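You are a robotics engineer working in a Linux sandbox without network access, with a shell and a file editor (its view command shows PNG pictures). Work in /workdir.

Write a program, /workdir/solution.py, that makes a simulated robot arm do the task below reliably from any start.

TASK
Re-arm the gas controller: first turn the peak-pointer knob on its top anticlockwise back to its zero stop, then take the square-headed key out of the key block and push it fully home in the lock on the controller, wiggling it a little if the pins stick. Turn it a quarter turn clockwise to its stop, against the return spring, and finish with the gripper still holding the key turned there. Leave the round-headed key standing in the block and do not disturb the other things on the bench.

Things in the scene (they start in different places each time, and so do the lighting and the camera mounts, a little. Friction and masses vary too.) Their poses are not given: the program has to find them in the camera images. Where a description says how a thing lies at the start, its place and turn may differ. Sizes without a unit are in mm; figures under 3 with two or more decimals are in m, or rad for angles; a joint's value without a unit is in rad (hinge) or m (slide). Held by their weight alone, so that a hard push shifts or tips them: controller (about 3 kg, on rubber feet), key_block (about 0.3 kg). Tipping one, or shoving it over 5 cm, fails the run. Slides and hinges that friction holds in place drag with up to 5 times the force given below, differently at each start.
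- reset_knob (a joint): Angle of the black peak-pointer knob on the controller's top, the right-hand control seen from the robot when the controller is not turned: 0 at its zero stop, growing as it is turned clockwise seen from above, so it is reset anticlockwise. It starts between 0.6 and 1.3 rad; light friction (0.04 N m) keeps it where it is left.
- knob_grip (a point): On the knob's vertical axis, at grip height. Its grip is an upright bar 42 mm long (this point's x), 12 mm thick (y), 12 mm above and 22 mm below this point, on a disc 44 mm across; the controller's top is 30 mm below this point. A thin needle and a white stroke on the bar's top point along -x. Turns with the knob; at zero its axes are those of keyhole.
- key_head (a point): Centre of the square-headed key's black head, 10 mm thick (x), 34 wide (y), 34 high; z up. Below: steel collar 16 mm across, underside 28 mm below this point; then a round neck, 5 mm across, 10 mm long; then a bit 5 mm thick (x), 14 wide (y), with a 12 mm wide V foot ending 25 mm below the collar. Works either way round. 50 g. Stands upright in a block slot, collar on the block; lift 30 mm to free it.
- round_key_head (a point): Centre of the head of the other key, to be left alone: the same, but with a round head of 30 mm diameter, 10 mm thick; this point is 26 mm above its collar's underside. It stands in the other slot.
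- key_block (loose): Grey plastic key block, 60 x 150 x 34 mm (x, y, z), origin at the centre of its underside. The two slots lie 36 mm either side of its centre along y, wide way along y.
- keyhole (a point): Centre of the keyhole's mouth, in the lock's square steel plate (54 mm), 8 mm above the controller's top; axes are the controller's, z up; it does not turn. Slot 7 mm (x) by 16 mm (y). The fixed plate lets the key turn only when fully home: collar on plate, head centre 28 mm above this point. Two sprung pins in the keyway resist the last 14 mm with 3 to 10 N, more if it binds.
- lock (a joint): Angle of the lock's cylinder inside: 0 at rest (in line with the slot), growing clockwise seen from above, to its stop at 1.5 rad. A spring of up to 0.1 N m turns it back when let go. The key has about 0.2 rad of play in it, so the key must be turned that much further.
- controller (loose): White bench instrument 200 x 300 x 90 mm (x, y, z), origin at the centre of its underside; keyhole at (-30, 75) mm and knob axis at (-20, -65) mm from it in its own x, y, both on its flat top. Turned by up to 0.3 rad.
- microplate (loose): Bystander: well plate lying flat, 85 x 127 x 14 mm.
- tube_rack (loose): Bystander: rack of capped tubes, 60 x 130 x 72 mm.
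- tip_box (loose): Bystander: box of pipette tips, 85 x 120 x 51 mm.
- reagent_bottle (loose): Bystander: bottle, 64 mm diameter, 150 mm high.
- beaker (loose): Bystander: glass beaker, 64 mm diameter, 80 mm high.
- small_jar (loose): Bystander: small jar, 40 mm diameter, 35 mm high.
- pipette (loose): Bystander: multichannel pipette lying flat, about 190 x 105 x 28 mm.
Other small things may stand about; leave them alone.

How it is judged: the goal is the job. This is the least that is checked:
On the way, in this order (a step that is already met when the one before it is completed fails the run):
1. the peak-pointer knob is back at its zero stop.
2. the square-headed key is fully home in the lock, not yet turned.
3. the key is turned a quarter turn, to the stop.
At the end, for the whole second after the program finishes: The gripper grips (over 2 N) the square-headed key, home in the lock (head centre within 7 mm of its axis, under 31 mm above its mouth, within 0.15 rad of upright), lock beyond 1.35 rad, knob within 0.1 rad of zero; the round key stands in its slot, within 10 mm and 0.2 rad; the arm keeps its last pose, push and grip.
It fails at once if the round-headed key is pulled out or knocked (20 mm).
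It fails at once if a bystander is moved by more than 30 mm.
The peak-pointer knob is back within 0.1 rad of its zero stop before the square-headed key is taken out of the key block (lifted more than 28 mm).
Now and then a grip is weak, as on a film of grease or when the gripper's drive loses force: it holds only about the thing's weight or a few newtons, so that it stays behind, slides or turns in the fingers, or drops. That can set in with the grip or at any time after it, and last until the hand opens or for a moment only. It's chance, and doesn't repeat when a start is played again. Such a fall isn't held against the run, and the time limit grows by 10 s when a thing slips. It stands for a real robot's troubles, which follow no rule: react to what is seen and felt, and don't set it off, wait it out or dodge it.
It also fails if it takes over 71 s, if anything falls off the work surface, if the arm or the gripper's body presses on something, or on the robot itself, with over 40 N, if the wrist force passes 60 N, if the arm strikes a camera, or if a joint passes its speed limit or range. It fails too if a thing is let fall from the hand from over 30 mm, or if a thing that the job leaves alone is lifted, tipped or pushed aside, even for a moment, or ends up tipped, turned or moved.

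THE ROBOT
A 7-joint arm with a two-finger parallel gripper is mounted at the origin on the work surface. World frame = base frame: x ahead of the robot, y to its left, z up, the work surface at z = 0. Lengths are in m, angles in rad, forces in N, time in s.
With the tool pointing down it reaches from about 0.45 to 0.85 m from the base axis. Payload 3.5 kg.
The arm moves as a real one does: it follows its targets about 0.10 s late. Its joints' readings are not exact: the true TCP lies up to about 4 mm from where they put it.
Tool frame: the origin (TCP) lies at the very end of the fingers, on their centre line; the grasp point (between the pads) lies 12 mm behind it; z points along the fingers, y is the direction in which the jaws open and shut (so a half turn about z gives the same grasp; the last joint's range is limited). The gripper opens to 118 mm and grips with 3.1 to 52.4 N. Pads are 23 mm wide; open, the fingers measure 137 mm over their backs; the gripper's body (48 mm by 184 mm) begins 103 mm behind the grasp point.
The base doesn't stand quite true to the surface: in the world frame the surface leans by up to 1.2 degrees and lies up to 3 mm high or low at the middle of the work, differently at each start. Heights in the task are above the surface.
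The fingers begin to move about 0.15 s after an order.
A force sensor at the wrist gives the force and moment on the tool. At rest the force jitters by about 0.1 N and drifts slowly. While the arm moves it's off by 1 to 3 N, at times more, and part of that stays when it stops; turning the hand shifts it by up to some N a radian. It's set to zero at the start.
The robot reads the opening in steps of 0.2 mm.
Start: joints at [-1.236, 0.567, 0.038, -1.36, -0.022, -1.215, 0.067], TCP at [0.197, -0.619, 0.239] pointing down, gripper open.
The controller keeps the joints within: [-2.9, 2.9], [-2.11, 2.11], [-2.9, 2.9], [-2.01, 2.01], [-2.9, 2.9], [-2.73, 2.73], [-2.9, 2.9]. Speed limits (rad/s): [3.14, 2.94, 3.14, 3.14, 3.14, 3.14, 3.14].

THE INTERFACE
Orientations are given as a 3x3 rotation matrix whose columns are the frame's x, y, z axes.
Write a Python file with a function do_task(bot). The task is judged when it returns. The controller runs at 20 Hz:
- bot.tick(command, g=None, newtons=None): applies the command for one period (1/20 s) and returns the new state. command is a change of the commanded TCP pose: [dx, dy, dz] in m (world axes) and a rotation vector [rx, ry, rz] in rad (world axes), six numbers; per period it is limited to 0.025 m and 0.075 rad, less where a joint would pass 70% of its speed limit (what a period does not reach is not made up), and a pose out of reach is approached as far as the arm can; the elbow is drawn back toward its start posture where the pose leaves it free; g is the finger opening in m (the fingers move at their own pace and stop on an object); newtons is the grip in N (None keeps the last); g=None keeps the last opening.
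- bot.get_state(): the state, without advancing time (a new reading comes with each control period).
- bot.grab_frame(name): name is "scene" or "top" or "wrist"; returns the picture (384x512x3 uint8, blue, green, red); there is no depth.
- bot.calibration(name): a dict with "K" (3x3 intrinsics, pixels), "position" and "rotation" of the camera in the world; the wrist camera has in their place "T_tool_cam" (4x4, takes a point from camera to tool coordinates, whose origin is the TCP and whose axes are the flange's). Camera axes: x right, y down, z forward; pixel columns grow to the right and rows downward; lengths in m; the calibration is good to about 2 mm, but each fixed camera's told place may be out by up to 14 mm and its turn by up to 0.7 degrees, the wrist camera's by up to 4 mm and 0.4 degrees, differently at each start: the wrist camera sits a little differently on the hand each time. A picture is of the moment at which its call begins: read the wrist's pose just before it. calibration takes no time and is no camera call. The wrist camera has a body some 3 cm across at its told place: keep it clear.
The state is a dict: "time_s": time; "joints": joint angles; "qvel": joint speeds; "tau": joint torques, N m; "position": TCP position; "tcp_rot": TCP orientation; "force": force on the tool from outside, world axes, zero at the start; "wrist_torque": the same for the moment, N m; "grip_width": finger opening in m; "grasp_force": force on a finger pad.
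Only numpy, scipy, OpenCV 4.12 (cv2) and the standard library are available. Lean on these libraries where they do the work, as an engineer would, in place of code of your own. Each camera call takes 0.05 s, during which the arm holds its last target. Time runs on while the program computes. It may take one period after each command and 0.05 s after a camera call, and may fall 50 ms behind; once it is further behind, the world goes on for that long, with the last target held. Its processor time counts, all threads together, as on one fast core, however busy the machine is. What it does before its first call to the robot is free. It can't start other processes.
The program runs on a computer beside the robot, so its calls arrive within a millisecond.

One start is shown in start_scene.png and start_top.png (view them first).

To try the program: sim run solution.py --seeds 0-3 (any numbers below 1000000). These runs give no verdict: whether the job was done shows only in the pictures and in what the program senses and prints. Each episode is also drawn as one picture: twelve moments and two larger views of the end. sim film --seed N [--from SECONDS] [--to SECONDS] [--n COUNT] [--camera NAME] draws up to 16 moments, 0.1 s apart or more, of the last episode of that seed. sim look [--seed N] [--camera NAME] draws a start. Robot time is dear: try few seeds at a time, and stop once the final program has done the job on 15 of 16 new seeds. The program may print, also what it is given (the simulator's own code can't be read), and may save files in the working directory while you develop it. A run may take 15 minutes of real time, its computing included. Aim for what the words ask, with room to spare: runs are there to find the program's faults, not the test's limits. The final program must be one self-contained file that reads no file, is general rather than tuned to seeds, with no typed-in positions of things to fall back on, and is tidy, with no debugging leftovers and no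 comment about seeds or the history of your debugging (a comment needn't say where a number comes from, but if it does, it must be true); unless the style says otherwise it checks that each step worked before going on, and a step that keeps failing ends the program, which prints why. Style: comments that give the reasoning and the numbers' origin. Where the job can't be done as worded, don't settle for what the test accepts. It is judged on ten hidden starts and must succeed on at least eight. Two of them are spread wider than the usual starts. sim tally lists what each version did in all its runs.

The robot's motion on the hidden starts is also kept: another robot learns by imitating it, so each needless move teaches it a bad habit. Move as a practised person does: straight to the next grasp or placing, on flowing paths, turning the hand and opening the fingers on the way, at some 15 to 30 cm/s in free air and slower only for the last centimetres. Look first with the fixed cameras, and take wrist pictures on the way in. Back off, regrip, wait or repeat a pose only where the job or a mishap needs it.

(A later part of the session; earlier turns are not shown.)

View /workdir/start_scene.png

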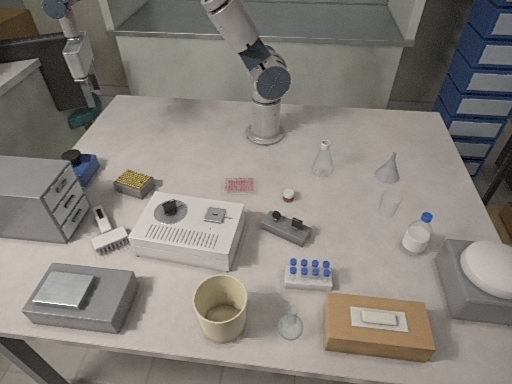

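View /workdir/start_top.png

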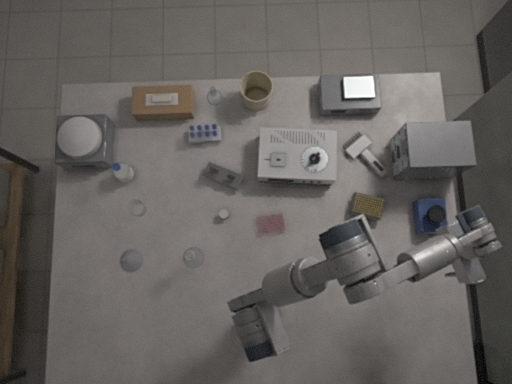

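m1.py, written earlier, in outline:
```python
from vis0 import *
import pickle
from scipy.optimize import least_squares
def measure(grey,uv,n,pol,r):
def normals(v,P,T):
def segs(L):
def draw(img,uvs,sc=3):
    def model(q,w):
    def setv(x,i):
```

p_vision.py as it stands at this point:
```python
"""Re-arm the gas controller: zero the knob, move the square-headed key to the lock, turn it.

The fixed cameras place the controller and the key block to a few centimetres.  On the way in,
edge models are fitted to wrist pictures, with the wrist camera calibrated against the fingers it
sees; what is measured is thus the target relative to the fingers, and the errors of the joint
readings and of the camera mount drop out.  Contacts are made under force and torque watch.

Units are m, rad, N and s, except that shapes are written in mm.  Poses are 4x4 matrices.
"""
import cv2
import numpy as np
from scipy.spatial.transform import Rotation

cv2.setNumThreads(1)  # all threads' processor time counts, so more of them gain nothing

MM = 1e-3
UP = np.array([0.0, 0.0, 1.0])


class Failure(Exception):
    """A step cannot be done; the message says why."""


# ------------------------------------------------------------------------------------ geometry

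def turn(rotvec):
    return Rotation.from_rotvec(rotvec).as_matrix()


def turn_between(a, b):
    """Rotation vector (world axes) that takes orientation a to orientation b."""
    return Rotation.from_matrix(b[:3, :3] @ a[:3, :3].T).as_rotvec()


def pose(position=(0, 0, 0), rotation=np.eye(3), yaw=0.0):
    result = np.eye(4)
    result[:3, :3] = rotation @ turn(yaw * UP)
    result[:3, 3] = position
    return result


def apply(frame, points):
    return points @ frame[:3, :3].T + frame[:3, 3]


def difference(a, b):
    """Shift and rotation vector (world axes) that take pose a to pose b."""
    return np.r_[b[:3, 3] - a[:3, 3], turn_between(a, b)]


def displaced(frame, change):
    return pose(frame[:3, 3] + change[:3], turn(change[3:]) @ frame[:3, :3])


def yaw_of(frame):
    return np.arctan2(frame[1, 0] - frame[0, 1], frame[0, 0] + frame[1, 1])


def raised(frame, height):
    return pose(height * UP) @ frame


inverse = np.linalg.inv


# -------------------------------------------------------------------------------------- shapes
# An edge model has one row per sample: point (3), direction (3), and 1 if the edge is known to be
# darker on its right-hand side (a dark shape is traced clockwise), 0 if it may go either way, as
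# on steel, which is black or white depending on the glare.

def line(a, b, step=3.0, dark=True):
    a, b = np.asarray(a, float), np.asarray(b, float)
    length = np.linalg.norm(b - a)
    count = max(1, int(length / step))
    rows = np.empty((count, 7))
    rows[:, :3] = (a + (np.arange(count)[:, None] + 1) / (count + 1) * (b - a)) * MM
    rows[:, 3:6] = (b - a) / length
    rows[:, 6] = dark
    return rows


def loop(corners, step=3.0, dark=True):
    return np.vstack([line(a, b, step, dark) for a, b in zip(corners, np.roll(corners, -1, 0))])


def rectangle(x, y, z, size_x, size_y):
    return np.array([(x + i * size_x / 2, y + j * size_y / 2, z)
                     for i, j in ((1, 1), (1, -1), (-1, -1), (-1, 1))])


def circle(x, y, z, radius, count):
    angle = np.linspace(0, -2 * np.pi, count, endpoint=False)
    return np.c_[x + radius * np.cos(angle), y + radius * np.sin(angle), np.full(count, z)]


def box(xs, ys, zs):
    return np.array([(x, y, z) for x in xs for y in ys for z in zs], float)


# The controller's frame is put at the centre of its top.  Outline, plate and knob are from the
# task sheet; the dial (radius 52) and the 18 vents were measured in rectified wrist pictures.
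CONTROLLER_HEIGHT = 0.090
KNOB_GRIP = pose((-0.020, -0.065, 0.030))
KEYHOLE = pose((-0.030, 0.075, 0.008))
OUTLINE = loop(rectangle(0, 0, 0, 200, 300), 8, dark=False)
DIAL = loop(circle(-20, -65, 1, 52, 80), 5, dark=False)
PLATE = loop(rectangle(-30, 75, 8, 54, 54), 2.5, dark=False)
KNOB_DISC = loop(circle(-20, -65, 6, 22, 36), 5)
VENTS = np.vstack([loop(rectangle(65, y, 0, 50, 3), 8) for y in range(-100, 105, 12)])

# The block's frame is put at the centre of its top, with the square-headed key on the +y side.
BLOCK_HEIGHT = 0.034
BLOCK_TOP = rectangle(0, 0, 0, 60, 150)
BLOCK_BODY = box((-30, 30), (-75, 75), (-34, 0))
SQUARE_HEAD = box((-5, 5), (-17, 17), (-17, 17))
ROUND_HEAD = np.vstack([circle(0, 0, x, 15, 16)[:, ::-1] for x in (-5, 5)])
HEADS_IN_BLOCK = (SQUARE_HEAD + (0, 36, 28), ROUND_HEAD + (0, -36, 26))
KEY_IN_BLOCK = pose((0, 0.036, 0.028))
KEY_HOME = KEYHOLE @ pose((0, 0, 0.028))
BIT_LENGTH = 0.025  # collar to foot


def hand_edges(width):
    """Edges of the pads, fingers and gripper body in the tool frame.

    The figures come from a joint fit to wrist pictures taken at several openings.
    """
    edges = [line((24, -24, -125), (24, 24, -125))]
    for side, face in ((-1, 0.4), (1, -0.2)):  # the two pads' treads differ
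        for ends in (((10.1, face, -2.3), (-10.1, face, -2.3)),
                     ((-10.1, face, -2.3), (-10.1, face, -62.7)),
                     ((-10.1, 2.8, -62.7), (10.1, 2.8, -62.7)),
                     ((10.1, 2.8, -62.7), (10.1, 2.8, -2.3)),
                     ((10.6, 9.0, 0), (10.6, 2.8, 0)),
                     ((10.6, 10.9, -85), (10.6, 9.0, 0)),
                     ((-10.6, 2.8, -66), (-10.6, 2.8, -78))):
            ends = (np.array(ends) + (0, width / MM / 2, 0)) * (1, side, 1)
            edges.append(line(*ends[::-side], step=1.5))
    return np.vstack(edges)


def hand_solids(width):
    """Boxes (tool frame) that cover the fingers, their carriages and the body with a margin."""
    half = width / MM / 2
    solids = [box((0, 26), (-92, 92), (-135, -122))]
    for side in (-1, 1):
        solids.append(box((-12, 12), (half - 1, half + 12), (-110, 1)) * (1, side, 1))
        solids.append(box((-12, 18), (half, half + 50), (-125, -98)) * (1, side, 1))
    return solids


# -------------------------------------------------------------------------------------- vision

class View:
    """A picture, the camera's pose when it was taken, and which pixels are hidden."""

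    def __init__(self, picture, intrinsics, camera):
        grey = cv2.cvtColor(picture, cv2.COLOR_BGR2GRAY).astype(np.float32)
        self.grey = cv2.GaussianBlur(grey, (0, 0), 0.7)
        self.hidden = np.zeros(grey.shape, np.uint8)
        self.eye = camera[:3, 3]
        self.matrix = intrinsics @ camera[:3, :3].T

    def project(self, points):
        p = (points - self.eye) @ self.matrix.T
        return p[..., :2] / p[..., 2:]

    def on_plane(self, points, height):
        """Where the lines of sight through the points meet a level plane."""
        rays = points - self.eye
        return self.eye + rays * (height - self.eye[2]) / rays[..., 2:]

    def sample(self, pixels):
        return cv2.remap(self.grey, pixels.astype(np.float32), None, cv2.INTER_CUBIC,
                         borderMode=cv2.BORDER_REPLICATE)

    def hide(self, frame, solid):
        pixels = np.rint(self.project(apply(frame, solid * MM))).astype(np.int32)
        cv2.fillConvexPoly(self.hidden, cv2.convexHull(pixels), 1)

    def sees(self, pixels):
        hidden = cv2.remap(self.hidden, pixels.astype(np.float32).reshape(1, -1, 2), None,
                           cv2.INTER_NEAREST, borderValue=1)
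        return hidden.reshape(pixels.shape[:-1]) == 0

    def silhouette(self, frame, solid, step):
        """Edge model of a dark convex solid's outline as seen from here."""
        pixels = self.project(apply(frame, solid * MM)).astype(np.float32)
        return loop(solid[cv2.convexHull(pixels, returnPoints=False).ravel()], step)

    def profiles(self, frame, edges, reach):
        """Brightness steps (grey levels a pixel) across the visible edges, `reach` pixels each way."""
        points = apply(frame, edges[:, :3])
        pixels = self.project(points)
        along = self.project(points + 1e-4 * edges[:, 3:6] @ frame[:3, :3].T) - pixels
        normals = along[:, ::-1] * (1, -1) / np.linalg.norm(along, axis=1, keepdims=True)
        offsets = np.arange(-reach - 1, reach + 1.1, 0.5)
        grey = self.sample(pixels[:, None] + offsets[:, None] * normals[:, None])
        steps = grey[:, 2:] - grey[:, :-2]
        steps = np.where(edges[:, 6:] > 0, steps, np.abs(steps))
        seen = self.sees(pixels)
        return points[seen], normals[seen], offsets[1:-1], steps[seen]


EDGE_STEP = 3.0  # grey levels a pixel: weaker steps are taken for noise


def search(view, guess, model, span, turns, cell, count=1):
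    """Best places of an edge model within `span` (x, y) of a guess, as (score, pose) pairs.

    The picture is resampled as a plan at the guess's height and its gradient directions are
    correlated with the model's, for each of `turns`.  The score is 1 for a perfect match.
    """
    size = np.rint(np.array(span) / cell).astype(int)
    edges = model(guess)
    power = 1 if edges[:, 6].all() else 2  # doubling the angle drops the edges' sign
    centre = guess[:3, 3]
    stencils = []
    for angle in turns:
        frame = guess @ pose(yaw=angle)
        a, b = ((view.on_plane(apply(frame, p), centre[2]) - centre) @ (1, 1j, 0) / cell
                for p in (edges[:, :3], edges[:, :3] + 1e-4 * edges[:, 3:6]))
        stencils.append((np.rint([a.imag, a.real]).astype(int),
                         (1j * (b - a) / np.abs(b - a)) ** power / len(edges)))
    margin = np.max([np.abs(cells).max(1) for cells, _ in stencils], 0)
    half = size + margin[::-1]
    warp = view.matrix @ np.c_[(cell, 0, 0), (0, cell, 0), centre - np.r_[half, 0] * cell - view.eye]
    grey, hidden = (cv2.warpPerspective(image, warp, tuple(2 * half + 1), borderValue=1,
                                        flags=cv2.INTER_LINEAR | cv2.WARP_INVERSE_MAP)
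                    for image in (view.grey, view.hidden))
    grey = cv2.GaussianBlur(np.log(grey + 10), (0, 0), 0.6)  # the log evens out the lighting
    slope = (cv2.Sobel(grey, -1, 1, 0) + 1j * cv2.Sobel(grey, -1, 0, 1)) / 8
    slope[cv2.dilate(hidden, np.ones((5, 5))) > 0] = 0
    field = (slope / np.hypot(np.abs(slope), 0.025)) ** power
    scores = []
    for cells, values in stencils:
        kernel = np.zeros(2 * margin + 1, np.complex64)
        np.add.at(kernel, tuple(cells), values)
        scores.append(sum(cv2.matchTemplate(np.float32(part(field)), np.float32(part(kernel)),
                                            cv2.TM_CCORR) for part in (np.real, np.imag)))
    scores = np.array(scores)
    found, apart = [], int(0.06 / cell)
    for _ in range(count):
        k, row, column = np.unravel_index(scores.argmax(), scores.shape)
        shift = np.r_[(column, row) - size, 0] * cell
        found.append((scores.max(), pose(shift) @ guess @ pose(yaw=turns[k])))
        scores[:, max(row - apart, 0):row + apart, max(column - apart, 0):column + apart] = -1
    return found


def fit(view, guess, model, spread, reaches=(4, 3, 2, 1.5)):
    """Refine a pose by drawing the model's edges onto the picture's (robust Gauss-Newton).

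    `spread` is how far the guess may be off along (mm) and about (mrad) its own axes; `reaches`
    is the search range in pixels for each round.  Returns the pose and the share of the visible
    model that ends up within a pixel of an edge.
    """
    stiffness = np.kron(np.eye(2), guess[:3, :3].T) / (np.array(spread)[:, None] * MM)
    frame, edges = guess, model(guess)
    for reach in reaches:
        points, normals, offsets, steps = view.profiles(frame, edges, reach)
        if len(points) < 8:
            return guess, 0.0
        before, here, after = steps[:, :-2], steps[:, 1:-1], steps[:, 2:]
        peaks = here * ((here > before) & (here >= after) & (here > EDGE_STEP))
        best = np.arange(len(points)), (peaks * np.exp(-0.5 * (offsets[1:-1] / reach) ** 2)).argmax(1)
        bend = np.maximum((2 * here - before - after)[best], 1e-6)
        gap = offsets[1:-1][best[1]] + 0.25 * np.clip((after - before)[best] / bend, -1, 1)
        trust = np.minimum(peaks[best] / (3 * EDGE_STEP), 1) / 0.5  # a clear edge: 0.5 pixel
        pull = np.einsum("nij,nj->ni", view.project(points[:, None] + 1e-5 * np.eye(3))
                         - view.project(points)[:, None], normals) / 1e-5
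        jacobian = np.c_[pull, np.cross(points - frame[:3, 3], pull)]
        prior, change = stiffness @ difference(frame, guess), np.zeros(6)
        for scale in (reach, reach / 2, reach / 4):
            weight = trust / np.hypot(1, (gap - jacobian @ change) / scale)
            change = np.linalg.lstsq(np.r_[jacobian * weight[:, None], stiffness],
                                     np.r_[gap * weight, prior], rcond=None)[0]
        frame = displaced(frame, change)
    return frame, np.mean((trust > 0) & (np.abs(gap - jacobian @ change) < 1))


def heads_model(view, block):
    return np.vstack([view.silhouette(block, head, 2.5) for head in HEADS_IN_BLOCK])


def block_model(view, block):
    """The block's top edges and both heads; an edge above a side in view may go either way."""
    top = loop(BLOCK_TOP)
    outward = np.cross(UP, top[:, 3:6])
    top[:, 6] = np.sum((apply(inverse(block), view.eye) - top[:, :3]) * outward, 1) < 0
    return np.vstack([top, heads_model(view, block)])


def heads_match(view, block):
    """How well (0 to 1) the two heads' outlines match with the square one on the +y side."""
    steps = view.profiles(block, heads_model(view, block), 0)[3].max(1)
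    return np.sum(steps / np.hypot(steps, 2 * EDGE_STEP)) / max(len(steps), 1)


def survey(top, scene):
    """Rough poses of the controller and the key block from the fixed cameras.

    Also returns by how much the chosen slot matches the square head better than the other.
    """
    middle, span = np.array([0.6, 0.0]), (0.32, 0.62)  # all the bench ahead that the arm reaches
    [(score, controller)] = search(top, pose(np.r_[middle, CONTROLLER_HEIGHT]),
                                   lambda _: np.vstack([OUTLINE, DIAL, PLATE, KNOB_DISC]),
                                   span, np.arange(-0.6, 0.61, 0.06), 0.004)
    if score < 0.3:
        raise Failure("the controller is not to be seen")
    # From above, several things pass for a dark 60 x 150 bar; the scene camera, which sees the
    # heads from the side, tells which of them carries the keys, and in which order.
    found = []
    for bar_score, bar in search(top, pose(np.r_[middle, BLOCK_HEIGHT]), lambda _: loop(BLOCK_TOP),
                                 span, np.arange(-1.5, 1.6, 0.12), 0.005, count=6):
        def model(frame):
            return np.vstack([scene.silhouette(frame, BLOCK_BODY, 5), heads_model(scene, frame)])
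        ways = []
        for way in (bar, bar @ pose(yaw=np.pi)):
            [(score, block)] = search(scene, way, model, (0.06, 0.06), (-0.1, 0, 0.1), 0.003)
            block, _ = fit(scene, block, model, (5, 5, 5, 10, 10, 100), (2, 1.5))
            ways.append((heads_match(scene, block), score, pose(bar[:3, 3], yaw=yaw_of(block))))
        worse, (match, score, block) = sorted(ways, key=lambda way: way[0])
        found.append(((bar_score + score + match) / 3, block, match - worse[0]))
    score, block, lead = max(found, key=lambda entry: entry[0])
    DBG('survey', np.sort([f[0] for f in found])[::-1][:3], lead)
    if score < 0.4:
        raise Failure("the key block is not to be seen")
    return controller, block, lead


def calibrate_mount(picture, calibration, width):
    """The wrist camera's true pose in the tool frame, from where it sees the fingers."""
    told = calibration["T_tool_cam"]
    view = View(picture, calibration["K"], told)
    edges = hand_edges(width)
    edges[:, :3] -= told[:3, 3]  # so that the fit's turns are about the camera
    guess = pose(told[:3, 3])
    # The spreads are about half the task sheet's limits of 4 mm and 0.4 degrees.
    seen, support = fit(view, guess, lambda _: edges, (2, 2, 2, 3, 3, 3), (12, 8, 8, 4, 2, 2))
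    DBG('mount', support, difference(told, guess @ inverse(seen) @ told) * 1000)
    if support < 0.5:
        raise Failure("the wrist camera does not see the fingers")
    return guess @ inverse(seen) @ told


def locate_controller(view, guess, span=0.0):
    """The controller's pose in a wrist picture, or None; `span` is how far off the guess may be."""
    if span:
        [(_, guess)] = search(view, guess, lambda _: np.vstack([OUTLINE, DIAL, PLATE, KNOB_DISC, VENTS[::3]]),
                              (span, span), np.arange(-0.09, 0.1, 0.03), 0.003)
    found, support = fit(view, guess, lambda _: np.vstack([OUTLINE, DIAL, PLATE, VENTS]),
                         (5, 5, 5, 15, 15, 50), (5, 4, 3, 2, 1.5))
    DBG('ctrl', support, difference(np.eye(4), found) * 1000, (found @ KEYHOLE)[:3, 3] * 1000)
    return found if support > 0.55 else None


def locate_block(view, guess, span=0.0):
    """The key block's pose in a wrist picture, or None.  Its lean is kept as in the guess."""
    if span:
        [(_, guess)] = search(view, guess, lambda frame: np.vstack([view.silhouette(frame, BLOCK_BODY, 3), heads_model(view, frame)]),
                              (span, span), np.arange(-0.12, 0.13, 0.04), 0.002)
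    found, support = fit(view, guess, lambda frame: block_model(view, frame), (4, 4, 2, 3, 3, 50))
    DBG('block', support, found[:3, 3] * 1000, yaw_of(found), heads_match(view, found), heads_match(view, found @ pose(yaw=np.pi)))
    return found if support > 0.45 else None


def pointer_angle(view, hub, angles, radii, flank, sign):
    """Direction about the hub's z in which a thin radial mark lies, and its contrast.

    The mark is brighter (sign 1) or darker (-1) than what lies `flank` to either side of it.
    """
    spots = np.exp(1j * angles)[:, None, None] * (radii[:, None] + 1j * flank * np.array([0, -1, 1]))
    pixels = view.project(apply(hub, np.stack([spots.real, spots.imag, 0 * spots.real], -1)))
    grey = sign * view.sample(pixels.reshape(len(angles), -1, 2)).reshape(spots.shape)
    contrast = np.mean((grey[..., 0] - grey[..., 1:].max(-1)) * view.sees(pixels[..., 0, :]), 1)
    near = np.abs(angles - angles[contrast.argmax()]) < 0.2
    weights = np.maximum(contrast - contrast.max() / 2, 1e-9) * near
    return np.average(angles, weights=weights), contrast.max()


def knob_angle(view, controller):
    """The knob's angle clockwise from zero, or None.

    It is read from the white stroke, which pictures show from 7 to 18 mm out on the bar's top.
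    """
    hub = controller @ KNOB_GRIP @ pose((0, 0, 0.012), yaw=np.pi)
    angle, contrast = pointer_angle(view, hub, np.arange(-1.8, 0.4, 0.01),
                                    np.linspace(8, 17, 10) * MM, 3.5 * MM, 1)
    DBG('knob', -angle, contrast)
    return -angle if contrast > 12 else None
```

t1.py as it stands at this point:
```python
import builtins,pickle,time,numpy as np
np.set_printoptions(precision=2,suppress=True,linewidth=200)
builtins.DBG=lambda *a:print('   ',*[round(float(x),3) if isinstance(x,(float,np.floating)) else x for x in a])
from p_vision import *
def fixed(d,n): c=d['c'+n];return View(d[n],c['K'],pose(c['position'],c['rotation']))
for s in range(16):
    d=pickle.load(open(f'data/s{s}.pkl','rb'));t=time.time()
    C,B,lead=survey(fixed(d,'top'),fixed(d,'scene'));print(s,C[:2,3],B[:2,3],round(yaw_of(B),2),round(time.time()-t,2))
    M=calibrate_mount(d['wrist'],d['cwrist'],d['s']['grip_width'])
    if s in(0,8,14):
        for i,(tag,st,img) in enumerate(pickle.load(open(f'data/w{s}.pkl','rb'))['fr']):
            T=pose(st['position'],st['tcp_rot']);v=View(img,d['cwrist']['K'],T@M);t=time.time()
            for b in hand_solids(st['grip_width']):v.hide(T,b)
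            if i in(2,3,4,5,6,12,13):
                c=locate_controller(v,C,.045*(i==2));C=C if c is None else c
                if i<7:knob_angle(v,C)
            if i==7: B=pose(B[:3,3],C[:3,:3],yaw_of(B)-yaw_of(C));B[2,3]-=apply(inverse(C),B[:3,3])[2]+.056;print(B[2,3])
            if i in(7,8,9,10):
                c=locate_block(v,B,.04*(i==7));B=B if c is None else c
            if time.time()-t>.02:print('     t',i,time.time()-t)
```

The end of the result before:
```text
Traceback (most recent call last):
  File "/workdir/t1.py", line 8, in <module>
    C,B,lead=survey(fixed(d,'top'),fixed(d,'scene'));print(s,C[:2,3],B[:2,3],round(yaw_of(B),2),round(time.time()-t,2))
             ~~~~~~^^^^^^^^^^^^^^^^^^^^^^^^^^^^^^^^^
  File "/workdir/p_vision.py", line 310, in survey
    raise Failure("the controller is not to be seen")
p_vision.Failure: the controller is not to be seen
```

```bash
cd /workdir; sed -i 's/np.add.at(kernel, tuple(cells), values)/np.add.at(kernel, tuple(cells + margin[:, None]), values)/' p_vision.py; OPENBLAS_NUM_THREADS=1 python3 t1.py
```

```text
    survey [0.9  0.65 0.64] 0.13
0 [ 0.65 -0.2 ] [0.53 0.15] -0.15 0.14
    mount 1.0 [ 1.18 -2.57  0.8  -4.18  0.13  2.35]
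    ctrl 0.572 [ 645.31 -200.24   91.77  -58.69    6.18 -150.34] [ 626.94 -121.26   95.39]
    knob -0.131 0.932
    ctrl 0.974 [ 644.82 -198.13   93.81   18.9   -13.98 -161.34] [ 627.13 -119.44  102.94]
    knob 0.838 106.243
    ctrl 0.969 [ 644.68 -198.69   93.93   17.61  -14.26 -162.93] [ 627.11 -119.95  102.95]
    knob 0.839 94.086
    ctrl 0.973 [ 644.25 -198.88   94.32   14.85  -12.7  -163.55] [ 626.75 -120.12  103.16]
    knob 0.815 110.471
    ctrl 0.896 [ 643.09 -199.28   92.23   12.31  -14.94 -156.03] [ 624.98 -120.62  100.82]
    knob 0.783 105.581
0.03838744044666944
    block 0.408 [542.46 145.87  38.93] -0.095 0.545 0.392
    block 0.362 [538.85 153.03  38.71] -0.143 0.461 0.384
    block 0.215 [538.29 152.28  43.01] -0.142 0.276 0.295
    block 0.398 [539.66 154.4   42.81] -0.143 0.503 0.374
    ctrl 0.921 [ 643.42 -199.55   92.6     1.44   -6.92 -157.49] [ 625.5  -120.78  100.55]
    ctrl 0.919 [ 643.67 -198.92   92.83   17.73  -11.98 -159.18] [ 625.83 -120.25  101.91]
    survey [0.91 0.63 0.55] 0.155
1 [0.61 0.01] [0.51 0.29] 3.05 0.13
    mount 1.0 [ 0.56  1.81  0.33 -0.66 -0.06  2.02]
    survey [0.91 0.59 0.55] 0.25
2 [ 0.55 -0.1 ] [0.53 0.24] 0.42 0.13
    mount 0.953 [ 2.12 -1.29 -0.81  3.15 -1.33 -2.9 ]
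    survey [0.87 0.63 0.57] 0.124
3 [ 0.54 -0.16] [0.42 0.29] 2.79 0.12
    mount 1.0 [-1.22 -1.28  1.36 -2.25  0.22  0.77]
    survey [0.93 0.63 0.62] 0.172
4 [ 0.57 -0.16] [0.6  0.26] 3.09 0.12
    mount 0.997 [-1.68 -0.79 -3.3  -0.53 -0.4   3.67]
    survey [0.92 0.72 0.7 ] 0.16
5 [ 0.49 -0.12] [0.44 0.26] 0.13 0.13
    mount 0.942 [-3.44 -1.96 -1.74  1.3  -2.5  -3.21]
    survey [0.93 0.65 0.58] 0.157
6 [ 0.6  -0.18] [0.65 0.18] -0.52 0.13
    mount 0.989 [-0.91 -2.07  2.51 -0.79  0.55  2.26]
    survey [0.91 0.64 0.56] 0.165
7 [ 0.57 -0.21] [0.46 0.3 ] 2.73 0.12
    mount 1.0 [-1.06  0.71  0.43  1.92  1.99  4.02]
    survey [0.91 0.64 0.63] 0.227
8 [ 0.66 -0.2 ] [0.49 0.35] 0.45 0.12
    mount 1.0 [ 0.08  0.62  0.53  3.5  -0.6  -3.91]
    ctrl 0.912 [ 662.41 -184.91   94.09    5.81   11.52    5.16] [ 632.12 -110.11  102.88]
    knob 1.696 4.913
    ctrl 0.92 [ 660.61 -185.63   92.96    6.63    4.07    6.8 ] [ 630.13 -110.89  101.58]
    knob 0.945 106.906
    ctrl 0.885 [ 660.99 -186.09   93.42   10.54   16.1     8.2 ] [ 630.52 -111.43  102.7 ]
    knob 0.898 100.598
    ctrl 0.88 [ 660.53 -186.57   92.97    5.62    0.22    4.29] [ 630.21 -111.75  101.4 ]
    knob 0.931 93.947
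    ctrl 0.731 [ 660.12 -184.68   90.98  -15.03  -11.83   10.55] [ 629.24 -109.89   97.5 ]
    knob 1.705 0.0
0.02501462933512922
    block 0.879 [488.44 362.12  35.61] 0.453 0.784 0.535
    block 0.725 [488.77 361.08  36.06] 0.447 0.701 0.645
    block 0.716 [488.85 360.67  35.42] 0.449 0.563 0.528
    block 0.716 [489.51 360.23  33.38] 0.449 0.905 0.616
    ctrl 0.961 [ 660.73 -188.09   91.88  -28.9   -14.43    4.66] [ 630.28 -113.04   97.28]
    ctrl 0.904 [ 660.73 -186.43   90.82    0.4   -12.79    5.7 ] [ 630.2  -111.61   98.46]
    survey [0.91 0.69 0.69] 0.227
9 [ 0.56 -0.18] [0.6  0.27] 2.48 0.12
    mount 0.981 [-0.38 -2.28  1.11  1.96 -4.84  0.35]
    survey [0.92 0.6  0.56] 0.123
10 [ 0.62 -0.28] [0.53 0.29] 0.66 0.12
    mount 0.997 [ 1.48  1.26 -2.13 -2.9  -1.5   1.25]
    survey [0.93 0.58 0.54] 0.219
11 [ 0.52 -0.12] [0.43 0.3 ] -2.95 0.12
    mount 0.986 [ 2.23 -1.39 -1.67  5.67 -0.5  -0.99]
    survey [0.93 0.62 0.53] 0.185
12 [0.6  0.02] [0.42 0.36] -2.85 0.12
    mount 0.984 [-2.25 -1.    2.12 -2.27  0.27 -1.25]
    survey [0.91 0.7  0.62] 0.156
13 [ 0.52 -0.2 ] [0.46 0.15] 0.11 0.12
    mount 0.975 [-0.23 -2.55  1.78  3.39 -5.19 -0.59]
    survey [0.86 0.58 0.53] 0.171
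14 [ 0.65 -0.02] [0.39 0.21] 2.97 0.12
    mount 0.923 [ 1.02 -2.15  0.43 -2.14 -1.96  0.08]
    ctrl 0.958 [652.04 -26.99  95.81   0.18 -22.27 212.12] [606.75  39.99 102.98]
    knob 1.112 98.618
    ctrl 0.904 [651.14 -26.4   95.05  -1.64 -23.02 210.62] [605.95  40.67 102.06]
    knob 1.068 108.3
    ctrl 0.907 [651.21 -27.06  95.59  -2.13 -13.74 211.78] [606.01  39.97 102.92]
    knob 1.051 111.066
    ctrl 0.886 [650.95 -27.29  95.61  -5.29 -17.43 211.28] [605.75  39.78 102.57]
    knob 1.061 100.568
    ctrl 0.95 [649.99 -27.67  94.21  -8.15 -18.83 211.33] [604.78  39.41 100.92]
    knob 1.056 92.062
0.03163691261510585
    block 0.71 [407.15 202.05  34.96] 2.953 0.612 0.413
    block 0.792 [406.37 202.52  34.51] 2.954 0.773 0.503
    block 0.751 [406.2  202.14  33.68] 2.953 0.828 0.535
    block 0.851 [406.31 202.66  34.69] 2.955 0.787 0.524
    ctrl 0.968 [650.33 -27.4   93.13  -3.47 -26.57 215.44] [604.79  39.46  99.87]
    ctrl 0.949 [650.48 -27.23  93.51  -2.09 -22.66 213.05] [605.13  39.73 100.51]
    survey [0.89 0.59 0.57] 0.133
15 [ 0.54 -0.08] [0.39 0.3 ] -0.4 0.12
    mount 0.986 [-2.18  2.38  1.88 -1.97  4.81 -0.21]
```

```bash
cd /workdir; cat > t2.py <<'E'
import builtins,pickle,time,numpy as np
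np.set_printoptions(precision=2,suppress=True,linewidth=200)
builtins.DBG=lambda *a:0
from p_vision import *
from m1 import measure,draw
from scipy.optimize import least_squares
def fixed(d,n): c=d['c'+n];return View(d[n],c['K'],pose(c['position'],c['rotation']))
parts=[OUTLINE,DIAL,PLATE,np.vstack([loop(rectangle(65, y, 0, 50, 3), 6) for y in range(-100, 105, 12)])];E=np.vstack(parts);I=np.concatenate([[i]*len(p) for i,p in enumerate(parts)])
OUT=np.cross(UP,E[:,3:6]);D=[];ims=[]
for s in(0,8,14):
    d=pickle.load(open(f'data/s{s}.pkl','rb'));K=d['cwrist']['K']
    C,B,lead=survey(fixed(d,'top'),fixed(d,'scene'));M=calibrate_mount(d['wrist'],d['cwrist'],d['s']['grip_width'])
    fr=pickle.load(open(f'data/w{s}.pkl','rb'))['fr']
    for i in(5,4,3,2,6,12,13):
        tag,st,img=fr[i];T=pose(st['position'],st['tcp_rot']);v=View(img,K,T@M)
        for b in hand_solids(st['grip_width']):v.hide(T,b)
        c=locate_controller(v,C,.045*(i==5))
        if i==5:C=c
        uv=v.project(apply(c,E[:,:3]));t=v.project(apply(c,E[:,:3]+1e-4*E[:,3:6]))-uv;n=t[:,::-1]*(1,-1)/np.linalg.norm(t,axis=1)[:,None]
        o,stg=measure(v.grey,uv,n,E[:,6],2);w=np.minimum(stg/9,1)*(stg>3)*v.sees(uv)
        D.append((s,T@M,c,uv+o[:,None]*n,n,w))
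        if i in(5,13) and s!=14:
            im=cv2.resize(img,None,fx=2,fy=2)
            for p,q in zip(uv[w>0],(uv+6*o[:,None]*n)[w>0]):cv2.line(im,tuple((2*p+1).astype(int)),tuple((2*q+1).astype(int)),(0,0,255))
            ims.append(im)
cv2.imwrite('pics/a.png',np.vstack([np.hstack(ims[:2]),np.hstack(ims[2:])]))
names='k1 f cx cy out dial plate vent vx vy vs vz dz vend'.split();sig=np.array([50,3,1,1,1,1,1,1,1,1,.01,1,1,1])
def res(x):
    q=x[:14];P=E[:,:3]+OUT*q[4:8][I][:,None]*MM;m=I==3
    P[m]+=np.array([q[8],q[9],q[11]])*MM+OUT[m]*[q[13]*MM,0,0];P[m,1]*=1+q[10]*MM;P[I==1,2]+=q[12]*MM;R=[]
    for k,(s,cam,c,uv,n,w) in enumerate(D):
        p=apply(inverse(cam)@displaced(c,x[14+6*k:][:6]*MM),P);p=p[:,:2]/p[:,2:];p=p*(1+q[0]*MM*(p**2).sum(1))[:,None]
        R.append(((p*(K[0,0]+q[1])+K[:2,2]+q[2:4]-uv)*n).sum(1)*w)
    return np.r_[np.concatenate(R),q/sig*.3]
r=least_squares(res,np.zeros(14+6*len(D)),loss='cauchy',f_scale=.4,max_nfev=30);x=r.x
print(dict(zip(names,x[:14].round(2).tolist())),np.abs(res(0*x)).mean(),np.abs(r.fun).mean())
for k,dd in enumerate(D):print(dd[0],difference(np.eye(4),displaced(dd[2],x[14+6*k:][:6]*MM)@KEYHOLE)*1000)
E
OPENBLAS_NUM_THREADS=1 python3 t2.py
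```

View /workdir/pics/a.png

```text
{'k1': 1.26, 'f': -11.91, 'cx': -1.98, 'cy': -3.24, 'out': -0.06, 'dial': 0.2, 'plate': -0.13, 'vent': 0.13, 'vx': 0.29, 'vy': -0.0, 'vs': -0.0, 'vz': 0.75, 'dz': 0.55, 'vend': -0.08} 0.20332290844446377 0.1733890306391072
0 [ 626.33 -121.83  113.5    15.69    3.64 -161.19]
0 [ 625.59 -120.81  113.52   23.13   -6.55 -161.78]
0 [ 625.19 -120.53  116.55   27.82   -0.33 -158.5 ]
0 [ 625.73 -120.99  117.86   26.61    5.78 -156.18]
0 [ 625.9  -121.81  111.47    8.64   -0.16 -156.65]
0 [ 627.16 -120.81  111.4    -0.52   -5.06 -157.89]
0 [ 627.36 -120.53  111.73    8.06   -8.27 -158.29]
8 [ 630.17 -113.42  111.42    6.47   13.      5.02]
8 [ 629.09 -112.44  112.56   14.37   15.86    7.32]
8 [ 628.41 -112.19  114.89   14.98   14.13    7.61]
8 [ 629.94 -111.48  116.09   11.84   19.3     7.52]
8 [ 630.72 -110.5   109.24  -17.55    3.35    6.42]
8 [ 632.09 -112.59  108.51  -28.6   -10.15    2.68]
8 [ 631.88 -111.39  108.84   -6.04   -8.21    5.27]
14 [605.95  38.13 112.65  -4.57  -2.77 212.48]
14 [604.8   38.68 113.26   4.76  -3.06 213.17]
14 [604.35  39.02 115.23   8.17  -8.74 213.29]
14 [605.12  38.55 116.03   4.28 -13.6  212.19]
14 [605.77  38.33 110.7  -12.43  -8.32 212.48]
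14 [606.45  39.83 110.54  -9.78 -24.06 215.98]
14 [606.63  40.18 110.67  -9.66 -22.87 214.09]
```

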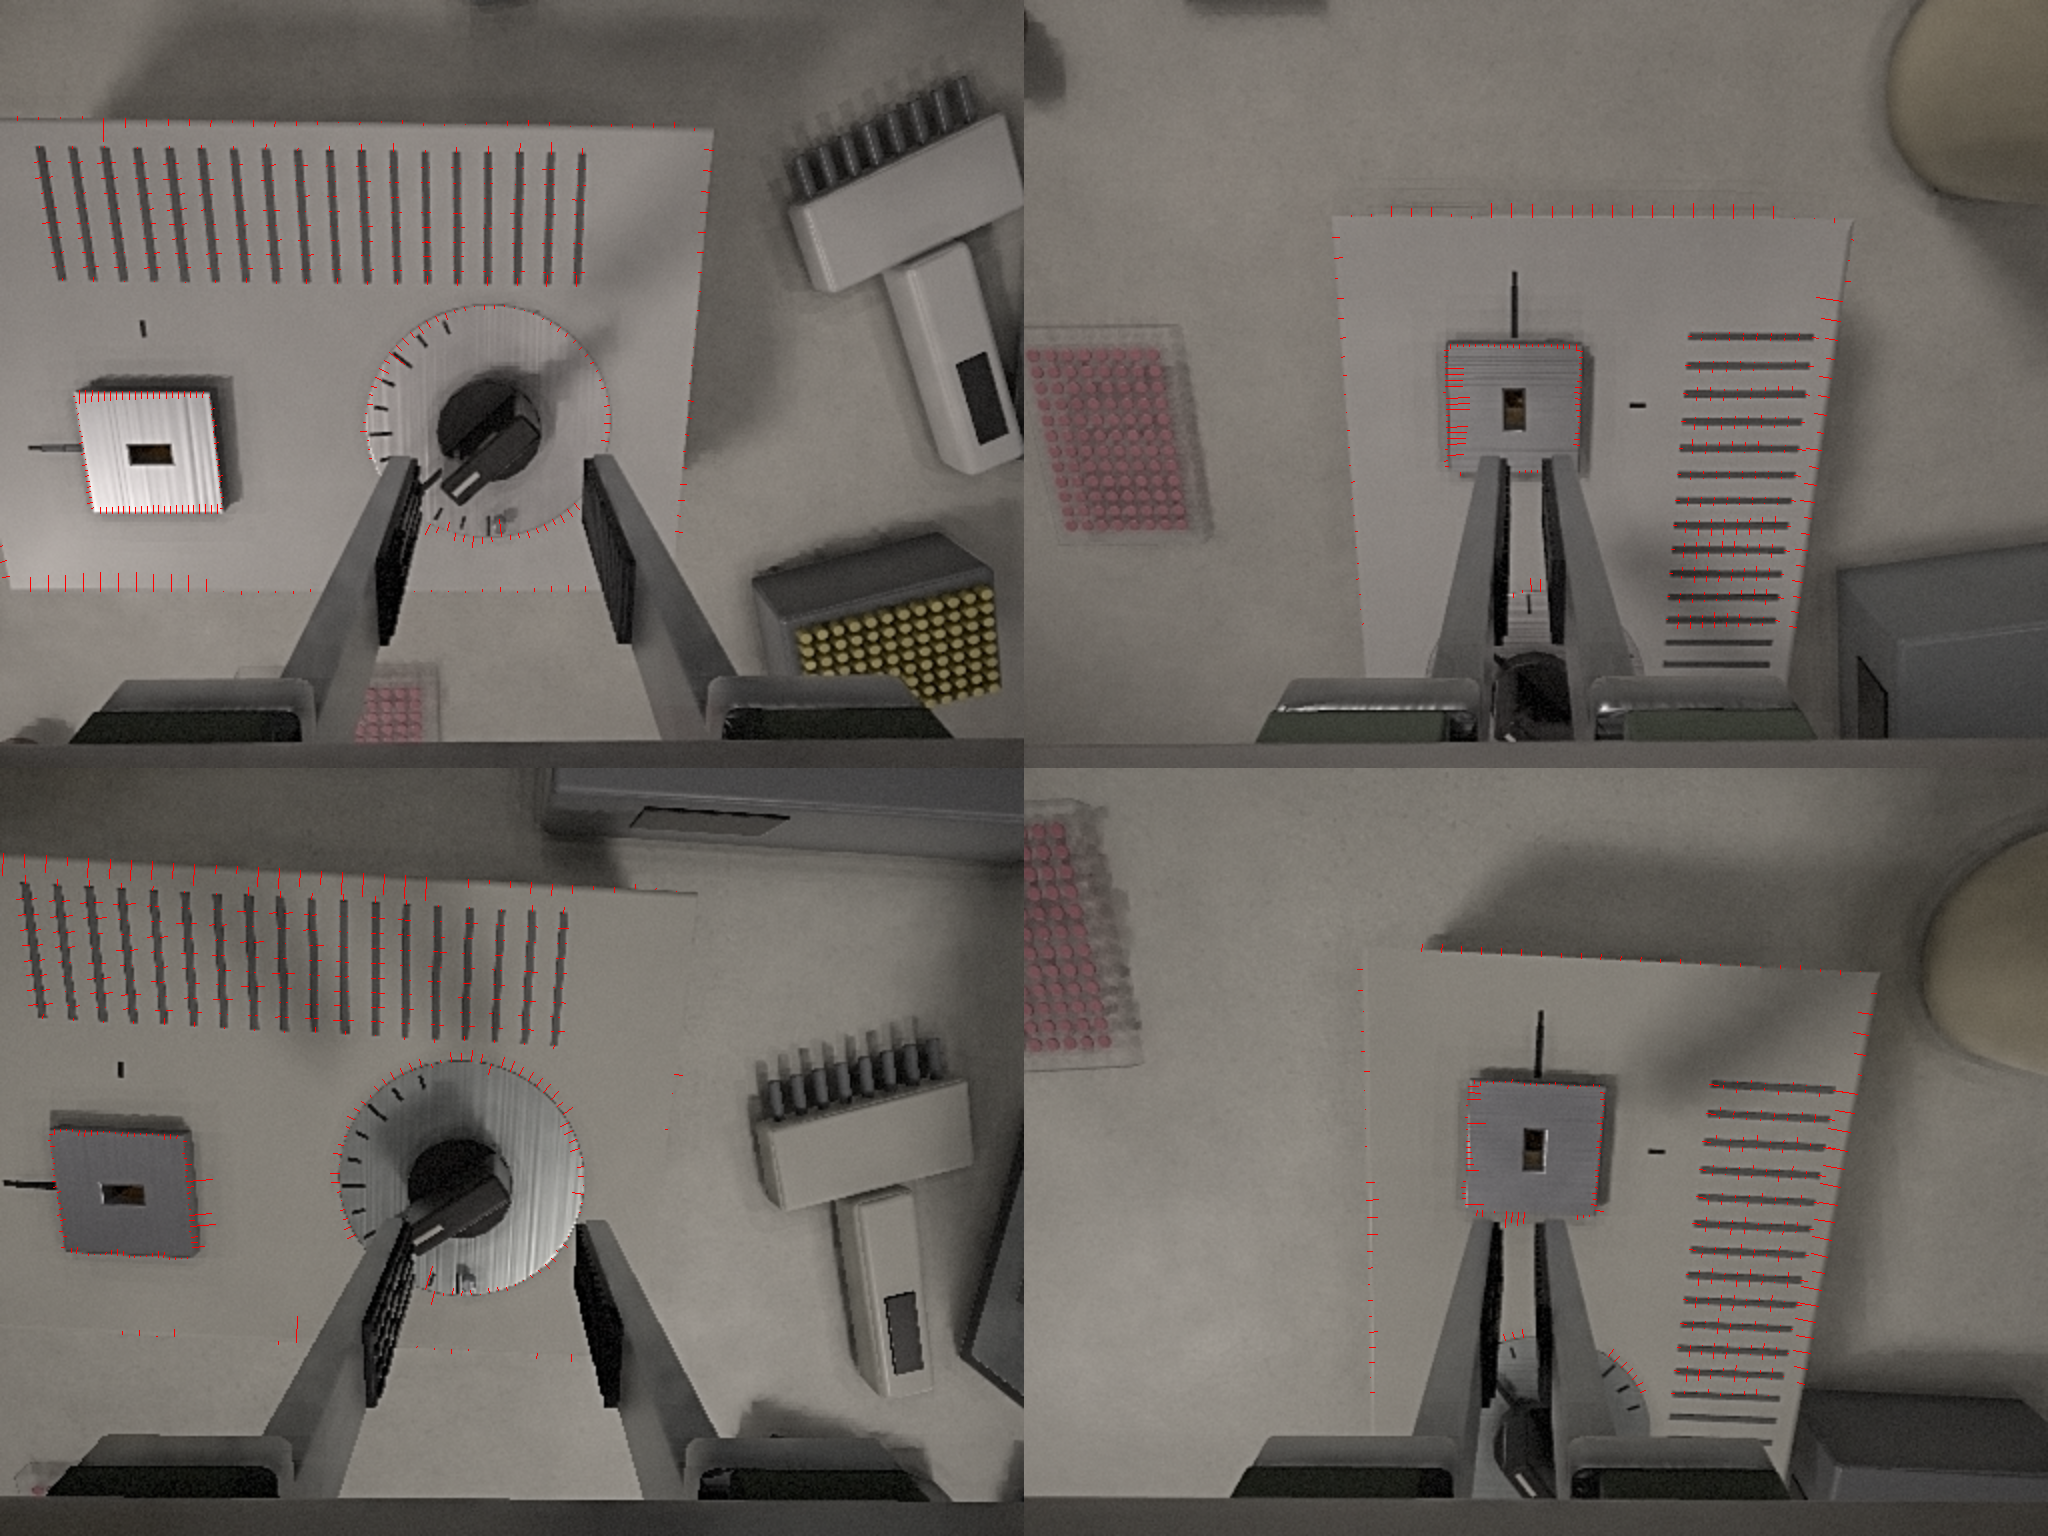

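```bash
cd /workdir; sed '/^names=/,$d' t2.py > t3.py; cat >> t3.py <<'E'
names='k1 f cx cy out dial plate vent vx vy vs vz dz vend outz outx pz mx my mz rx ry rz'.split();N=len(names)
for sig in (np.array([50,5,5,5,1,1,1,1,1,1,3,1,1,1,2,1,.2,3,3,3,10,10,10]),np.array([1e-3]*4+[1,1,1,1,1,1,1e-3,1,1,1,2,1,.2]+[1e-3]*6)):
  def cp(x,k):
    j=k//7;return displaced(displaced(D[7*j][2],x[N+6*j:][:6]*MM),x[N+18+6*k:][:6]*MM)
  def res(x):
    q=x[:N];P=E[:,:3]+OUT*q[4:8][I][:,None]*MM;m=I==3
    P[m]+=np.array([q[8],q[9],q[11]])*MM+OUT[m]*[q[13]*MM,0,0];P[m,1]*=1+q[10]*MM;P[I==1,2]+=q[12]*MM;P[I==0,2]+=q[14]*MM;P[I==0,0]+=q[15]*MM*OUT[I==0,0];P[I==2,2]+=q[16]*MM;R=[]
    for k,(s,cam,c,uv,n,w) in enumerate(D):
        p=apply(inverse(cam@displaced(np.eye(4),q[17:]*MM))@cp(x,k),P);p=p[:,:2]/p[:,2:];p=p*(1+q[0]*MM*(p**2).sum(1))[:,None]
        R.append(((p*(K[0,0]+q[1])+K[:2,2]+q[2:4]-uv)*n).sum(1)*w)
    R=np.concatenate(R);R=np.sign(R)*.4*np.sqrt(np.log1p((R/.4)**2))
    return np.r_[R/.4,q/sig,x[N+18:]/np.tile([.5,.5,.5,2,2,2],len(D))]
  r=least_squares(res,np.zeros(N+18+6*len(D)),max_nfev=20);x=r.x
  print(dict(zip(names,x[:N].round(2).tolist())),r.cost)
  for k,dd in enumerate(D):print(dd[0],difference(np.eye(4),cp(x,k)@KEYHOLE)*1000)
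E
OPENBLAS_NUM_THREADS=1 python3 t3.py
```

```text
{'k1': 3.29, 'f': 3.59, 'cx': -0.87, 'cy': 1.43, 'out': 0.0, 'dial': 0.22, 'plate': -0.13, 'vent': 0.13, 'vx': 0.19, 'vy': -0.07, 'vs': -0.49, 'vz': 0.31, 'dz': 0.15, 'vend': -0.12, 'outz': -0.19, 'outx': -0.44, 'pz': -0.02, 'mx': -1.14, 'my': -0.37, 'mz': -0.3, 'rx': -2.66, 'ry': 2.28, 'rz': -2.94} 1745.271587695494
0 [ 626.19 -120.49  100.27   13.93   -6.69 -157.51]
0 [ 626.51 -120.26  100.03   14.79   -8.93 -157.98]
0 [ 626.17 -119.83   99.49   16.56   -7.03 -155.64]
0 [ 626.51 -120.1    99.89   15.05   -3.6  -154.56]
0 [ 625.5  -120.2    99.08   17.59   -7.08 -154.23]
0 [ 625.85 -119.96   98.87   15.13   -6.26 -154.97]
0 [ 626.05 -120.02   99.62   18.87   -6.9  -155.17]
8 [ 629.68 -111.98   98.01    3.3     2.03    8.54]
8 [ 629.87 -111.54   98.25    3.06    4.87    8.99]
8 [ 629.3  -111.22   97.57    3.12    4.12    9.56]
8 [ 630.62 -110.29   97.74    0.54    5.44    8.45]
8 [ 629.92 -109.06   95.75   -4.19    0.74    7.49]
8 [ 630.61 -111.92   96.22   -1.55    0.68    3.76]
8 [ 630.46 -111.26   96.72    1.3     0.24    7.96]
14 [605.26  39.4   99.25  -5.01 -16.54 215.53]
14 [605.35  39.61  99.33  -4.22 -15.36 215.71]
14 [604.99  39.99  98.35  -2.1  -17.93 216.43]
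14 [605.44  39.63  98.83  -5.95 -17.8  215.82]
14 [604.84  39.59  98.36  -4.07 -16.12 216.22]
14 [605.06  40.04  97.96  -1.44 -19.28 218.77]
14 [605.26  40.07  98.35  -1.87 -17.61 217.23]
{'k1': 0.0, 'f': 0.0, 'cx': -0.0, 'cy': 0.0, 'out': 0.05, 'dial': 0.24, 'plate': -0.12, 'vent': 0.13, 'vx': 0.21, 'vy': -0.05, 'vs': -0.0, 'vz': 0.32, 'dz': 0.21, 'vend': -0.1, 'outz': -0.07, 'outx': -0.49, 'pz': -0.02, 'mx': 0.0, 'my': -0.0, 'mz': -0.0, 'rx': 0.0, 'ry': 0.0, 'rz': -0.0} 1784.8507287225118
0 [ 626.69 -120.3   103.51   16.9    -6.58 -161.5 ]
0 [ 627.13 -120.11  103.12   17.22  -10.15 -161.58]
0 [ 627.08 -119.6   103.24   18.67   -8.35 -159.37]
0 [ 627.71 -120.14  104.05   17.99   -5.93 -158.29]
0 [ 625.14 -120.16  102.13   17.93   -7.92 -157.61]
0 [ 625.37 -120.07  101.76   15.56   -6.66 -158.67]
0 [ 625.81 -120.09  102.47   19.02   -6.73 -159.04]
8 [ 630.17 -111.76  101.33    6.35    2.02    4.74]
8 [ 630.5  -111.29  101.37    5.97    3.13    5.17]
8 [ 630.18 -110.84  101.38    5.83    2.65    5.75]
8 [ 631.78 -110.22  101.97    3.83    3.07    4.75]
8 [ 629.17 -109.09   98.93   -3.74   -0.98    4.51]
8 [ 630.07 -112.18   99.21   -0.54   -0.32    0.82]
8 [ 630.28 -111.4    99.61    2.18   -0.58    4.36]
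14 [605.6   39.73 102.46  -2.08 -15.76 211.51]
14 [605.83  39.96 102.34  -1.45 -16.46 211.9 ]
14 [605.69  40.52 102.05   0.58 -19.   212.65]
14 [606.58  39.84 103.04  -2.91 -19.62 212.02]
14 [604.58  39.43 101.44  -3.23 -16.77 212.76]
14 [604.66  39.74 100.85  -0.43 -19.94 215.34]
14 [605.    39.89 101.22  -0.93 -18.04 213.59]
```

```bash
cd /workdir; python3 - <<'E'
s=open('p_vision.py').read()
a=s.index("def search(");b=s.index("def fit(")
s=s[:a]+'''def search(view, guess, edges, span, turns, cell, count=1, apart=0.007):
    """The `count` best places of an edge model within `span` (x, y) of a guess: (score, pose).

    The picture is resampled as a plan at the guess's height, in squares of side `cell`, and its
    gradient directions are correlated with the model's for each of `turns`; 1 is a perfect score.
    """
    size = np.rint(np.broadcast_to(span, 2) / cell).astype(int)
    centre = guess[:3, 3]
    stencils = []
    for angle in turns:
        frame = guess @ pose(yaw=angle)
        a, b = ((view.on_plane(apply(frame, p), centre[2]) - centre) @ (1, 1j, 0) / cell
                for p in (edges[:, :3], edges[:, :3] + 1e-4 * edges[:, 3:6]))
        stencils.append((np.rint([a.imag, a.real]).astype(int), 1j * (b - a) / np.abs(b - a)))
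    margin = np.max([np.abs(cells).max(1) for cells, _ in stencils], 0)
    grey, hidden = (view.plan(image, centre, size + margin[::-1], cell)
                    for image in (view.grey, view.hidden))
    grey = cv2.GaussianBlur(np.log(grey + 10), (0, 0), 0.6)  # the log evens out the lighting
    slope = (cv2.Sobel(grey, -1, 1, 0) + 1j * cv2.Sobel(grey, -1, 0, 1)) / 8
    slope[cv2.dilate(hidden, np.ones((5, 5))) > 0] = 0
    slope /= np.hypot(np.abs(slope), 0.025)  # clear edges count alike, whatever their contrast
    scores = np.zeros((len(turns), *(2 * size[::-1] + 1)))
    for dark in np.unique(edges[:, 6]):
        power = 1 if dark else 2  # doubling the angle drops an edge's sign
        field = slope ** power
        for score, (cells, normals) in zip(scores, stencils):
            kernel = np.zeros(2 * margin + 1, np.complex64)
            np.add.at(kernel, tuple(cells + margin[:, None]),
                      normals ** power * (edges[:, 6] == dark) / len(edges))
            for part in (np.real, np.imag):
                score += cv2.matchTemplate(np.float32(part(field)), part(kernel).copy(), cv2.TM_CCORR)
    found, gap = [], round(apart / cell)
    for _ in range(count):
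        k, row, column = np.unravel_index(scores.argmax(), scores.shape)
        shift = np.r_[(column, row) - size, 0] * cell
        found.append((scores.max(), pose(shift) @ guess @ pose(yaw=turns[k])))
        scores[:, max(row - gap, 0):row + gap + 1, max(column - gap, 0):column + gap + 1] = -1
    return found


'''+s[b:]
s=s.replace('''    def sample(self''','''    def plan(self, image, centre, half, cell):
        """An image resampled on the level plane through `centre`: columns along x, rows along y."""
        corner = centre - np.r_[half, 0] * cell
        warp = self.matrix @ np.c_[(cell, 0, 0), (0, cell, 0), corner - self.eye]
        return cv2.warpPerspective(image, warp, tuple(2 * np.array(half) + 1), borderValue=1,
                                   flags=cv2.INTER_LINEAR | cv2.WARP_INVERSE_MAP)

    def sample(self''')
s=s.replace("def fit(view, guess, model,","def fit(view, guess, edges,").replace("frame, edges = guess, model(guess)","frame = guess").replace("lambda _: ","")
s=s.replace("circle(-20, -65, 1, 52, 80)","circle(-20, -65, 1.2, 52.2, 80)").replace("rectangle(65, y, 0, 50, 3)","rectangle(65.2, y, 0.3, 50, 3.2)").replace("count=6)","count=6, apart=0.06)")
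s=s.replace('''        def model(frame):
            return np.vstack([scene.silhouette(frame, BLOCK_BODY, 5), heads_model(scene, frame)])
''','').replace('''            [(score, block)] = search(scene, way, model, (0.06, 0.06)''','''            model = np.vstack([scene.silhouette(way, BLOCK_BODY, 5), heads_model(scene, way)])
            [(score, block)] = search(scene, way, model, 0.06''')
a=s.index("def locate_controller(");b=s.index("def pointer_angle(")
s=s[:a]+'''def locate(view, guess, model, spread, span, least):
    """Pose of `model` (a function of the pose) in a wrist picture; None if support is under `least`.

    If the guess may be `span` off, the fit starts from the three best places of a search, since
    a shadow's edge or the neighbouring vent can match nearly as well as the right one.
    """
    starts = [guess]
    if span:
        starts = [start for _, start in search(view, guess, model(guess), span,
                                               np.arange(-0.09, 0.1, 0.03), 0.0025, count=3)]
    found, support = max((fit(view, start, model(start), spread) for start in starts),
                         key=lambda result: result[1])
    DBG('locate', span, support, difference(np.eye(4), found @ pose(yaw=-yaw_of(found)))[:5] * 1000, yaw_of(found))
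    return found if support > least else None


def locate_controller(view, guess, span=0.0):
    """The lean is free on a first sight; close views show too little of the top to better it."""
    lean = 10 if span else 1.5
    edges = np.vstack([OUTLINE, DIAL, PLATE, VENTS])
    return locate(view, guess, lambda _: edges, (5, 5, 5, lean, lean, 50), span, 0.68)


def locate_block(view, guess, span=0.0):
    """The block is too small to show its lean, which is kept near the guess's."""
    return locate(view, guess, lambda block: block_model(view, block), (4, 4, 3, 3, 3, 50), span, 0.5)


'''+s[b:]
open('p_vision.py','w').write(s)
E
sed -i 's/for s in range(16)/for s in (0,8,14)/' t1.py;  OPENBLAS_NUM_THREADS=1 python3 t1.py
```

```text
    survey [0.9  0.65 0.64] 0.13
0 [ 0.65 -0.2 ] [0.53 0.15] -0.15 0.14
    mount 1.0 [ 1.18 -2.57  0.8  -4.18  0.13  2.35]
    locate 0.045 0.976 [ 645.74 -198.58   94.61   21.98   -1.23] -0.157
    knob 0.016 2.046
     t 2 0.030848979949951172
    locate 0.0 0.935 [ 644.92 -198.19   93.66   22.25   -3.68] -0.157
    knob 0.806 105.895
    locate 0.0 0.934 [ 644.78 -198.8    94.     21.42   -5.93] -0.16
    knob 0.816 94.375
    locate 0.0 0.928 [ 644.19 -199.     94.22   18.6    -7.56] -0.162
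    knob 0.812 112.624
    locate 0.0 0.911 [ 643.05 -199.07   92.54   15.73   -8.88] -0.158
    knob 0.787 107.166
0.04105751217874946
    locate 0.04 0.675 [527.56 162.98  39.58  19.78  -1.19] -0.147
    locate 0.0 0.65 [527.55 162.54  41.32  18.44   2.65] -0.147
    locate 0.0 0.787 [527.64 162.35  41.37  22.41   5.06] -0.152
    locate 0.0 0.706 [527.75 162.7   42.23  24.61   6.78] -0.149
    locate 0.0 0.935 [ 643.26 -199.21   91.79   14.72   -9.19] -0.159
    locate 0.0 0.925 [ 643.61 -198.99   92.64   15.11   -9.74] -0.159
    survey [0.91 0.64 0.63] 0.227
8 [ 0.66 -0.2 ] [0.49 0.35] 0.45 0.13
    mount 1.0 [ 0.08  0.62  0.53  3.5  -0.6  -3.91]
    locate 0.045 0.934 [ 662.27 -185.02   93.74    5.83   10.95] 0.007
    knob 1.697 4.81
     t 2 0.027792692184448242
    locate 0.0 0.924 [ 660.6  -185.6    92.8     6.84    9.3 ] 0.008
    knob 0.93 107.164
    locate 0.0 0.887 [ 660.8  -186.13   92.96    7.77    9.07] 0.007
    knob 0.929 101.712
    locate 0.0 0.876 [ 660.46 -186.53   92.62    8.17    6.43] 0.005
    knob 0.914 97.186
    locate 0.0 0.77 [ 659.05 -183.78   91.05    5.58    5.32] -0.001
    knob 1.705 0.0
0.03889985798288654
    locate 0.04 0.872 [488.46 362.12  37.82   6.66   3.03] 0.451
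    locate 0.0 0.733 [488.39 361.51  38.03   5.3    1.62] 0.447
    locate 0.0 0.725 [488.54 360.83  36.49   5.6    1.67] 0.449
    locate 0.0 0.728 [489.19 360.54  35.04   8.11   1.88] 0.449
    locate 0.0 0.915 [ 659.77 -187.8    89.36    4.64    4.66] -0.006
    locate 0.0 0.907 [ 660.53 -186.3    91.5     3.26    3.38] 0.004
    survey [0.86 0.58 0.53] 0.165
14 [ 0.65 -0.02] [0.39 0.21] 2.97 0.13
    mount 0.923 [ 1.02 -2.15  0.43 -2.14 -1.96  0.08]
    locate 0.045 0.948 [652.04 -26.94  95.64   1.64 -18.86] 0.212
    knob 1.102 99.198
     t 2 0.030160188674926758
    locate 0.0 0.91 [651.05 -26.35  94.58   2.69 -19.77] 0.211
    knob 1.062 109.233
    locate 0.0 0.902 [651.04 -27.06  94.91   1.26 -18.75] 0.212
    knob 1.07 111.264
    locate 0.0 0.886 [650.78 -27.32  95.16  -0.17 -18.  ] 0.211
    knob 1.062 100.726
    locate 0.0 0.945 [649.93 -27.64  93.99  -2.24 -18.51] 0.212
    knob 1.048 90.863
0.032628203501301294
    locate 0.04 0.743 [407.23 201.96  35.23   0.45 -12.69] 2.953
    locate 0.0 0.797 [406.35 202.53  34.71   0.56 -13.18] 2.954
    locate 0.0 0.761 [406.19 202.19  33.94  -0.7  -13.81] 2.953
    locate 0.0 0.851 [406.31 202.69  34.88  -0.32 -14.26] 2.955
    locate 0.0 0.977 [650.18 -27.32  93.4   -1.75 -19.91] 0.214
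    locate 0.0 0.975 [650.49 -27.24  93.4   -1.   -20.43] 0.213
```

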